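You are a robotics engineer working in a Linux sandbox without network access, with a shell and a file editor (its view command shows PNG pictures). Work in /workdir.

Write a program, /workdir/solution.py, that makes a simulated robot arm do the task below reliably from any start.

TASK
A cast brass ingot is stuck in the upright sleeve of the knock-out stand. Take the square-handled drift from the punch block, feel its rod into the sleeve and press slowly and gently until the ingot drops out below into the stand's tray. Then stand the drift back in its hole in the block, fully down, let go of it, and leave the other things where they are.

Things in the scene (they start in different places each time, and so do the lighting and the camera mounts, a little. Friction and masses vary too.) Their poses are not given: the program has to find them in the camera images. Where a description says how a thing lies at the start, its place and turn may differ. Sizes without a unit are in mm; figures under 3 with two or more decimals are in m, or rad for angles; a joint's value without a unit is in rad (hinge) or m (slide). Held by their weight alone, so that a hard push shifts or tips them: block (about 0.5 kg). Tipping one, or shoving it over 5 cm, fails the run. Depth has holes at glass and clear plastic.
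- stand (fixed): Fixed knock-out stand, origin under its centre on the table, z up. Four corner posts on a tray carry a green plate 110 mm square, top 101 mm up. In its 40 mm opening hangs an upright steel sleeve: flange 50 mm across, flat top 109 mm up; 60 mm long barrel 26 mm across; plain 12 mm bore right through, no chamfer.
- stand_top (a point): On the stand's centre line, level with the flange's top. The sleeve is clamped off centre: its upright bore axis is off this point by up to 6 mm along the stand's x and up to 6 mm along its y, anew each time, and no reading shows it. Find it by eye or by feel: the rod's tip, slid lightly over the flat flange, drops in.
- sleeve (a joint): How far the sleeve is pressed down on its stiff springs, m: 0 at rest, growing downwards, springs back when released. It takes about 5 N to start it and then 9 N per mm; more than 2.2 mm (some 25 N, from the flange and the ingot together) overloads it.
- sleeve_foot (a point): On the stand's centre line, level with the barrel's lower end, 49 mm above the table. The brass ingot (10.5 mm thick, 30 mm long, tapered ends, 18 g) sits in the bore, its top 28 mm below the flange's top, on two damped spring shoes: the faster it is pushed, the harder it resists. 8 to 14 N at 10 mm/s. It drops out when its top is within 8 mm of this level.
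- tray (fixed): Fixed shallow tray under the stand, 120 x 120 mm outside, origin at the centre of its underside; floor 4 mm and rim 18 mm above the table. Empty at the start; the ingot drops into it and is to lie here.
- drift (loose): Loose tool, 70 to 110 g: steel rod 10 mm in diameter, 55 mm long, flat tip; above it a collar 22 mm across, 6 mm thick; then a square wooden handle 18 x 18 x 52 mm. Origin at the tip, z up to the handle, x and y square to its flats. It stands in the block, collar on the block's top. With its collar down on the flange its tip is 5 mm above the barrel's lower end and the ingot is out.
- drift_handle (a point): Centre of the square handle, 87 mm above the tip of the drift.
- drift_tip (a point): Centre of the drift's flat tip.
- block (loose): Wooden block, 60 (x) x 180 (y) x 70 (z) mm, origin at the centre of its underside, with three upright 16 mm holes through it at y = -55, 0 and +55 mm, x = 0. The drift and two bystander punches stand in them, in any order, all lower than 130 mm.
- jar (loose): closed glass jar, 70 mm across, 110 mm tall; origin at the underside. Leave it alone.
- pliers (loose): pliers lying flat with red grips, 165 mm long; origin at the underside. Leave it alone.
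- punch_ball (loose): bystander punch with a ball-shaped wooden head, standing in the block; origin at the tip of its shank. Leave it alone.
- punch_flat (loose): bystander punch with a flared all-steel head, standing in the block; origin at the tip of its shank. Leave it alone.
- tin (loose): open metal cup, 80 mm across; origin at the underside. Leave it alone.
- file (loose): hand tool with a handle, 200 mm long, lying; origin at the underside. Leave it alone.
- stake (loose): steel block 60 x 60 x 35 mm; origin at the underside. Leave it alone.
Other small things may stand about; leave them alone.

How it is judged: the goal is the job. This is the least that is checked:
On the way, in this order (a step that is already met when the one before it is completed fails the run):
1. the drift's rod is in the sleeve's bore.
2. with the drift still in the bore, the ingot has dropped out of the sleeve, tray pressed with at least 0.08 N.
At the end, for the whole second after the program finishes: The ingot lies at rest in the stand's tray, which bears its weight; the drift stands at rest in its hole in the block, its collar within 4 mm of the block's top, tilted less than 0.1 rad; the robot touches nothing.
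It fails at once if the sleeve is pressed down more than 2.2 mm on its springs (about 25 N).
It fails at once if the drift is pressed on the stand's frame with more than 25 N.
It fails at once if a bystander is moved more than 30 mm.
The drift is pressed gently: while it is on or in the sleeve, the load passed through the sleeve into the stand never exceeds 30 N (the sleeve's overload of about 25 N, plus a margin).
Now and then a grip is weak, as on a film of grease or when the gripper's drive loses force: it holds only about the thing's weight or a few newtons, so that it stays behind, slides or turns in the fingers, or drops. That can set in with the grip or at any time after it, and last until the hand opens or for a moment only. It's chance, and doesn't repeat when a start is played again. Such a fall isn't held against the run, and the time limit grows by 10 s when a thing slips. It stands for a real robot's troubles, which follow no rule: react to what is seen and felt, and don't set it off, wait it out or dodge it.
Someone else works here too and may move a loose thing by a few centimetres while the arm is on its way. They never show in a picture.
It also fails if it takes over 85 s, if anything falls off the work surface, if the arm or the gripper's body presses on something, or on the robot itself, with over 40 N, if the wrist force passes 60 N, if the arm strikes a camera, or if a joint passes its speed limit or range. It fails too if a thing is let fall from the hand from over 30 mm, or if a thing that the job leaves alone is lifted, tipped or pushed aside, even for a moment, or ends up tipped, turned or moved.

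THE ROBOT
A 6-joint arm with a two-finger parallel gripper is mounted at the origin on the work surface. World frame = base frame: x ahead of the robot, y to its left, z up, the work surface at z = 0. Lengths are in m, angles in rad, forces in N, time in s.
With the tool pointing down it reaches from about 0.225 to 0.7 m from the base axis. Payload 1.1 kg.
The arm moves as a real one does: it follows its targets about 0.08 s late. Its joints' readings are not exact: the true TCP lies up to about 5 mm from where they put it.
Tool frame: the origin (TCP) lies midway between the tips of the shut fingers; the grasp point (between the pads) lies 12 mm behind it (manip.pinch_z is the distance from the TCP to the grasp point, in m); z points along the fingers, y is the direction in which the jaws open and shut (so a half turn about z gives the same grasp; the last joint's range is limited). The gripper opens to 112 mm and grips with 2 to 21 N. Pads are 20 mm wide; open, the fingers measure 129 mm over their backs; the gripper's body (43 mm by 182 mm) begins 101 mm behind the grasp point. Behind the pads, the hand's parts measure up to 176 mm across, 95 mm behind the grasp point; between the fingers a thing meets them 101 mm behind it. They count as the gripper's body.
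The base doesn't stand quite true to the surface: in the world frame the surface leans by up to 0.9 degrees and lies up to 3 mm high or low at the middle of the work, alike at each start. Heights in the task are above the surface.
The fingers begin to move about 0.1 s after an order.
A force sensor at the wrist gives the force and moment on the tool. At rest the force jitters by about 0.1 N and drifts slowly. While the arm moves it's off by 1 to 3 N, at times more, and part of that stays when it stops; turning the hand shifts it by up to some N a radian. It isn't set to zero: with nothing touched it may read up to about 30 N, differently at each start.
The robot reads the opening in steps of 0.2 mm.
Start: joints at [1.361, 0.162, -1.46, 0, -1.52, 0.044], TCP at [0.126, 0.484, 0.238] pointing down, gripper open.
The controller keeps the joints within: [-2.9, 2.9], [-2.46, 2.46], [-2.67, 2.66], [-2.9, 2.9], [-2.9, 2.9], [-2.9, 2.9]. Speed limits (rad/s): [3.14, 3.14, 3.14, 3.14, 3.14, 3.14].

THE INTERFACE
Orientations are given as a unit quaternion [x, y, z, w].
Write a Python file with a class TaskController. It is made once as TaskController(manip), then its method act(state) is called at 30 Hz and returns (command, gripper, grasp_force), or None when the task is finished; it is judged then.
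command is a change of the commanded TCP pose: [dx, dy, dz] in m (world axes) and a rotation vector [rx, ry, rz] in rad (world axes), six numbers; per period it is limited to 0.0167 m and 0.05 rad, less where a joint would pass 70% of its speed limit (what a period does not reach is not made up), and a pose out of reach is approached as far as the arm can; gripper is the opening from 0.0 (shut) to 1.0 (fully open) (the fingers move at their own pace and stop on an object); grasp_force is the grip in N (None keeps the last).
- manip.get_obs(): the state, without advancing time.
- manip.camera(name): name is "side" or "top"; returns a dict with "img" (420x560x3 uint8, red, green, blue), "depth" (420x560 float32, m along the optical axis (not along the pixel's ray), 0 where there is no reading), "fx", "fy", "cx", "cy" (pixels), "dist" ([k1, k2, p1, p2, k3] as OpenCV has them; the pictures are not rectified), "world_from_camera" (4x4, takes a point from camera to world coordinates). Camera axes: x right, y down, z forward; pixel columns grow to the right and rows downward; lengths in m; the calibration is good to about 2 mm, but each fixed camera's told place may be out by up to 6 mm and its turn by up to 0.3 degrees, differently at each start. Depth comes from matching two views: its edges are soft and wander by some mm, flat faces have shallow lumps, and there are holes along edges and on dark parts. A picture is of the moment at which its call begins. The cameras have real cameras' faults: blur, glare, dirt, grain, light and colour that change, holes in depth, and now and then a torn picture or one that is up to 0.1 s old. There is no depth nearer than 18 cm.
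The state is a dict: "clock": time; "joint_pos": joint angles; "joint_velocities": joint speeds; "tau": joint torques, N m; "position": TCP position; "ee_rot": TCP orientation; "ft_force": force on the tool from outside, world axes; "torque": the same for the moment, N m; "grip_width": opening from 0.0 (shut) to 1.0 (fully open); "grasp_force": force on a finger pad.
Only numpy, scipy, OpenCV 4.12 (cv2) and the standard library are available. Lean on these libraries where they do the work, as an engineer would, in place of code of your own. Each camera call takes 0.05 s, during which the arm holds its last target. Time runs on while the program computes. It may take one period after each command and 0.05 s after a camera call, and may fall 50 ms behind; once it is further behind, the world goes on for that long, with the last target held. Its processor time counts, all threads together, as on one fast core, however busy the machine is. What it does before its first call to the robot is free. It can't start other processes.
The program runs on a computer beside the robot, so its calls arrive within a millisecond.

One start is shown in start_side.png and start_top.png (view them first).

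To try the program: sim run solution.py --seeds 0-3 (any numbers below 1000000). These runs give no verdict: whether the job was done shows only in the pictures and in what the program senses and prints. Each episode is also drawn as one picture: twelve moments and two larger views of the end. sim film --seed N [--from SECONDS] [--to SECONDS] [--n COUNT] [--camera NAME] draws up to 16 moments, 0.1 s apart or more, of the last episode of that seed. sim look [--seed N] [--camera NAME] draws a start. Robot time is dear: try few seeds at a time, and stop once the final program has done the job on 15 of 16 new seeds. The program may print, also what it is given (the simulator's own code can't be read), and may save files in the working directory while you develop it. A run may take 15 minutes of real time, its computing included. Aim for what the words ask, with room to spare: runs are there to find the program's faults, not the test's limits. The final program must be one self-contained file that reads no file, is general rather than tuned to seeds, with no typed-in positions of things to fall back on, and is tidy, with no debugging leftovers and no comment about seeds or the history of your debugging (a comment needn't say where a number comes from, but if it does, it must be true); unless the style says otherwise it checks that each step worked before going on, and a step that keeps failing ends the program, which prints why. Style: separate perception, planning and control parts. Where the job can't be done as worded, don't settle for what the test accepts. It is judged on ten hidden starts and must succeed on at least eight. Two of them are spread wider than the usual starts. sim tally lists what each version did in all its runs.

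View /workdir/start_side.png

View /workdir/start_top.png

```bash
cd /workdir; ls -la; sim --help; sim run --help; sim look --help; sim film --help; nproc; python3 -c "import numpy,scipy,cv2;print(numpy.__version__,scipy.__version__,cv2.__version__)"; python3 -c "import matplotlib"
```

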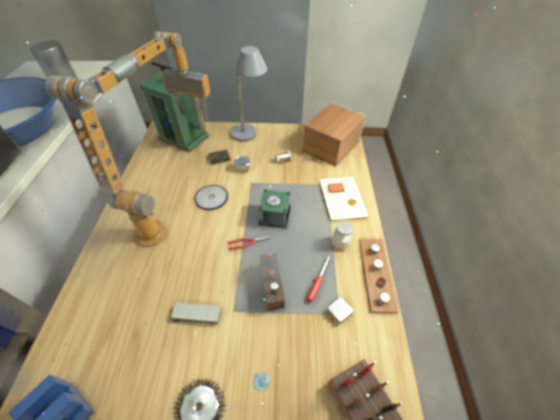

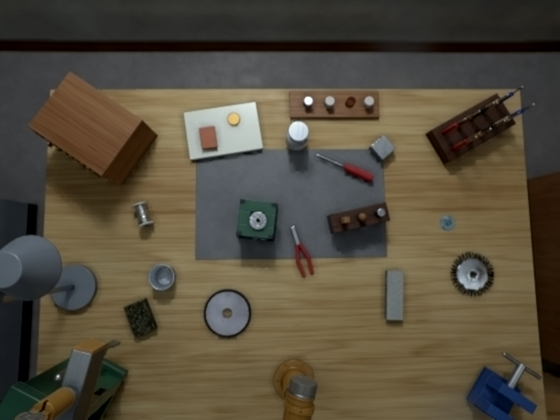

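```text
total 524
drwxr-xr-x  3 agent agent   4096 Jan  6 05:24 .
drwxr-xr-x 23 root  root    4096 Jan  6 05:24 ..
drwxr-xr-x  2 agent agent   4096 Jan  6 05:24 pics
-rw-r--r--  1 agent agent 264453 Jan  1  1970 start_side.png
-rw-r--r--  1 agent agent 255425 Jan  1  1970 start_top.png
usage: sim [-h] {run,look,film,tally} ...

positional arguments:
  {run,look,film,tally}

options:
  -h, --help            show this help message and exit
usage: sim run [-h] [--seeds SEEDS] [--film] program

positional arguments:
  program

options:
  -h, --help     show this help message and exit
  --seeds SEEDS
  --film
usage: sim look [-h] [--seed SEED] [--camera CAMERA]

options:
  -h, --help       show this help message and exit
  --seed SEED
  --camera CAMERA
usage: sim film [-h] [--seed SEED] [--from START] [--to STOP] [--n N]
                [--camera CAMERA]

options:
  -h, --help       show this help message and exit
  --seed SEED
  --from START
  --to STOP
  --n N
  --camera CAMERA
4
2.3.5 1.16.1 4.12.0
Traceback (most recent call last):
  File "<string>", line 1, in <module>
    import matplotlib
ModuleNotFoundError: No module named 'matplotlib'
```

```bash
cd /workdir; mkdir -p dev data; cat > dev/cap.py <<'E'
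import numpy as np, pickle, os, time
class TaskController:
    def __init__(s, manip):
        s.m=manip; s.n=0
        print([a for a in dir(manip) if not a.startswith('_')], manip.pinch_z)
    def act(s, st):
        d={'st':st,'top':[],'side':[]}
        for i in range(4):
            for c in ('top','side'): d[c].append(s.m.camera(c))
        k=len(os.listdir('data'))
        pickle.dump(d,open(f'data/cap{k}.pkl','wb'))
        if k==0:
            print(st)
            for c in ('top','side'): print({a:b for a,b in d[c][0].items() if a not in('img','depth')})
        return None
E
sim run dev/cap.py --seeds 0-7; ls data pics
```

```text
seed 0: ran (1.7 s)
  peaks (forces smoothed over 0.04 s; joint_speed as a share of its limit): {'wrist_N': 0.07, 'joint_speed': 0.0}
  printed:
    ['MotionError', 'camera', 'get_obs', 'pinch_z'] 0.0115
seed 1: ran (1.7 s)
  peaks (forces smoothed over 0.04 s; joint_speed as a share of its limit): {'wrist_N': 0.07, 'joint_speed': 0.0}
  printed:
    ['MotionError', 'camera', 'get_obs', 'pinch_z'] 0.0115
seed 2: ran (1.7 s)
  peaks (forces smoothed over 0.04 s; joint_speed as a share of its limit): {'wrist_N': 0.07, 'joint_speed': 0.0}
  printed:
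    ['MotionError', 'camera', 'get_obs', 'pinch_z'] 0.0115
seed 3: ran (1.7 s)
  peaks (forces smoothed over 0.04 s; joint_speed as a share of its limit): {'wrist_N': 0.07, 'joint_speed': 0.0}
  printed:
    ['MotionError', 'camera', 'get_obs', 'pinch_z'] 0.0115
    {'clock': 0.0, 'joint_pos': array([ 1.35843044,  0.16149838, -1.45997072,  0.00287325, -1.51711858,
            0.04376163]), 'joint_velocities': array([ 2.27226550e-04,  1.79931180e-04,  2.46925449e-04,  6.96368468e-04,
            5.31617432e-05, -2.31773253e-04]), 'tau': array([ 5.08088520e-02, -1.21145117e+01,  9.00787192e+00, -4.28997783e-01,
           -4.91378653e-02, -1.02437447e-03]), 'position': array([0.12603988, 0.48480012, 0.23833083]), 'ee_rot': array([ 7.91667813e-01,  6.10948245e-01,  2.22658709e-04, -2.06546364e-03]), 'ft_force': array([ 4.98507857, -0.0538548 ,  0.39950436]), 'torque': array([-0.00733044, -0.06391417, -0.02956418]), 'grasp_force': 0.0, 'grip_width': 1.0008064516129034}
    {'fx': 381.5233333333333, 'fy': 381.5233333333333, 'cx': 279.5, 'cy': 209.5, 'dist': array([-0.05,  0.06,  0.  ,  0.  ,  0.  ]), 'world_from_camera': array([[ 0.0234575 , -0.99668251,  0.07793405,  0.41650028],
           [-0.99957409, -0.02202887,  0.01914081,  0.04796279],
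           [-0.01736052, -0.07834985, -0.99677476,  1.2523585 ],
           [ 0.        ,  0.        ,  0.        ,  1.        ]])}
    {'fx': 292.25, 'fy': 292.25, 'cx': 282.75, 'cy': 216.0, 'dist': array([-0.0299,  0.    ,  0.    ,  0.    ,  0.    ]), 'world_from_camera': array([[ 0.99881842,  0.04414777, -0.02031592,  0.53835476],
           [ 0.04671952, -0.75718025,  0.65153308, -0.68180918],
           [ 0.01338092, -0.65171239, -0.75834814,  0.94095459],
           [ 0.        ,  0.        ,  0.        ,  1.        ]])}
seed 4: ran (1.7 s)
  peaks (forces smoothed over 0.04 s; joint_speed as a share of its limit): {'wrist_N': 0.07, 'joint_speed': 0.0}
  printed:
    ['MotionError', 'camera', 'get_obs', 'pinch_z'] 0.0115
seed 5: ran (1.7 s)
  peaks (forces smoothed over 0.04 s; joint_speed as a share of its limit): {'wrist_N': 0.07, 'joint_speed': 0.0}
  printed:
    ['MotionError', 'camera', 'get_obs', 'pinch_z'] 0.0115
seed 6: ran (1.7 s)
  peaks (forces smoothed over 0.04 s; joint_speed as a share of its limit): {'wrist_N': 0.07, 'joint_speed': 0.0}
  printed:
    ['MotionError', 'camera', 'get_obs', 'pinch_z'] 0.0115
seed 7: ran (1.7 s)
  peaks (forces smoothed over 0.04 s; joint_speed as a share of its limit): {'wrist_N': 0.07, 'joint_speed': 0.0}
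  printed:
    ['MotionError', 'camera', 'get_obs', 'pinch_z'] 0.0115
8 run
data:
cap0.pkl
cap1.pkl
cap2.pkl
cap3.pkl
cap4.pkl
cap5.pkl
cap6.pkl
cap7.pkl

pics:
```

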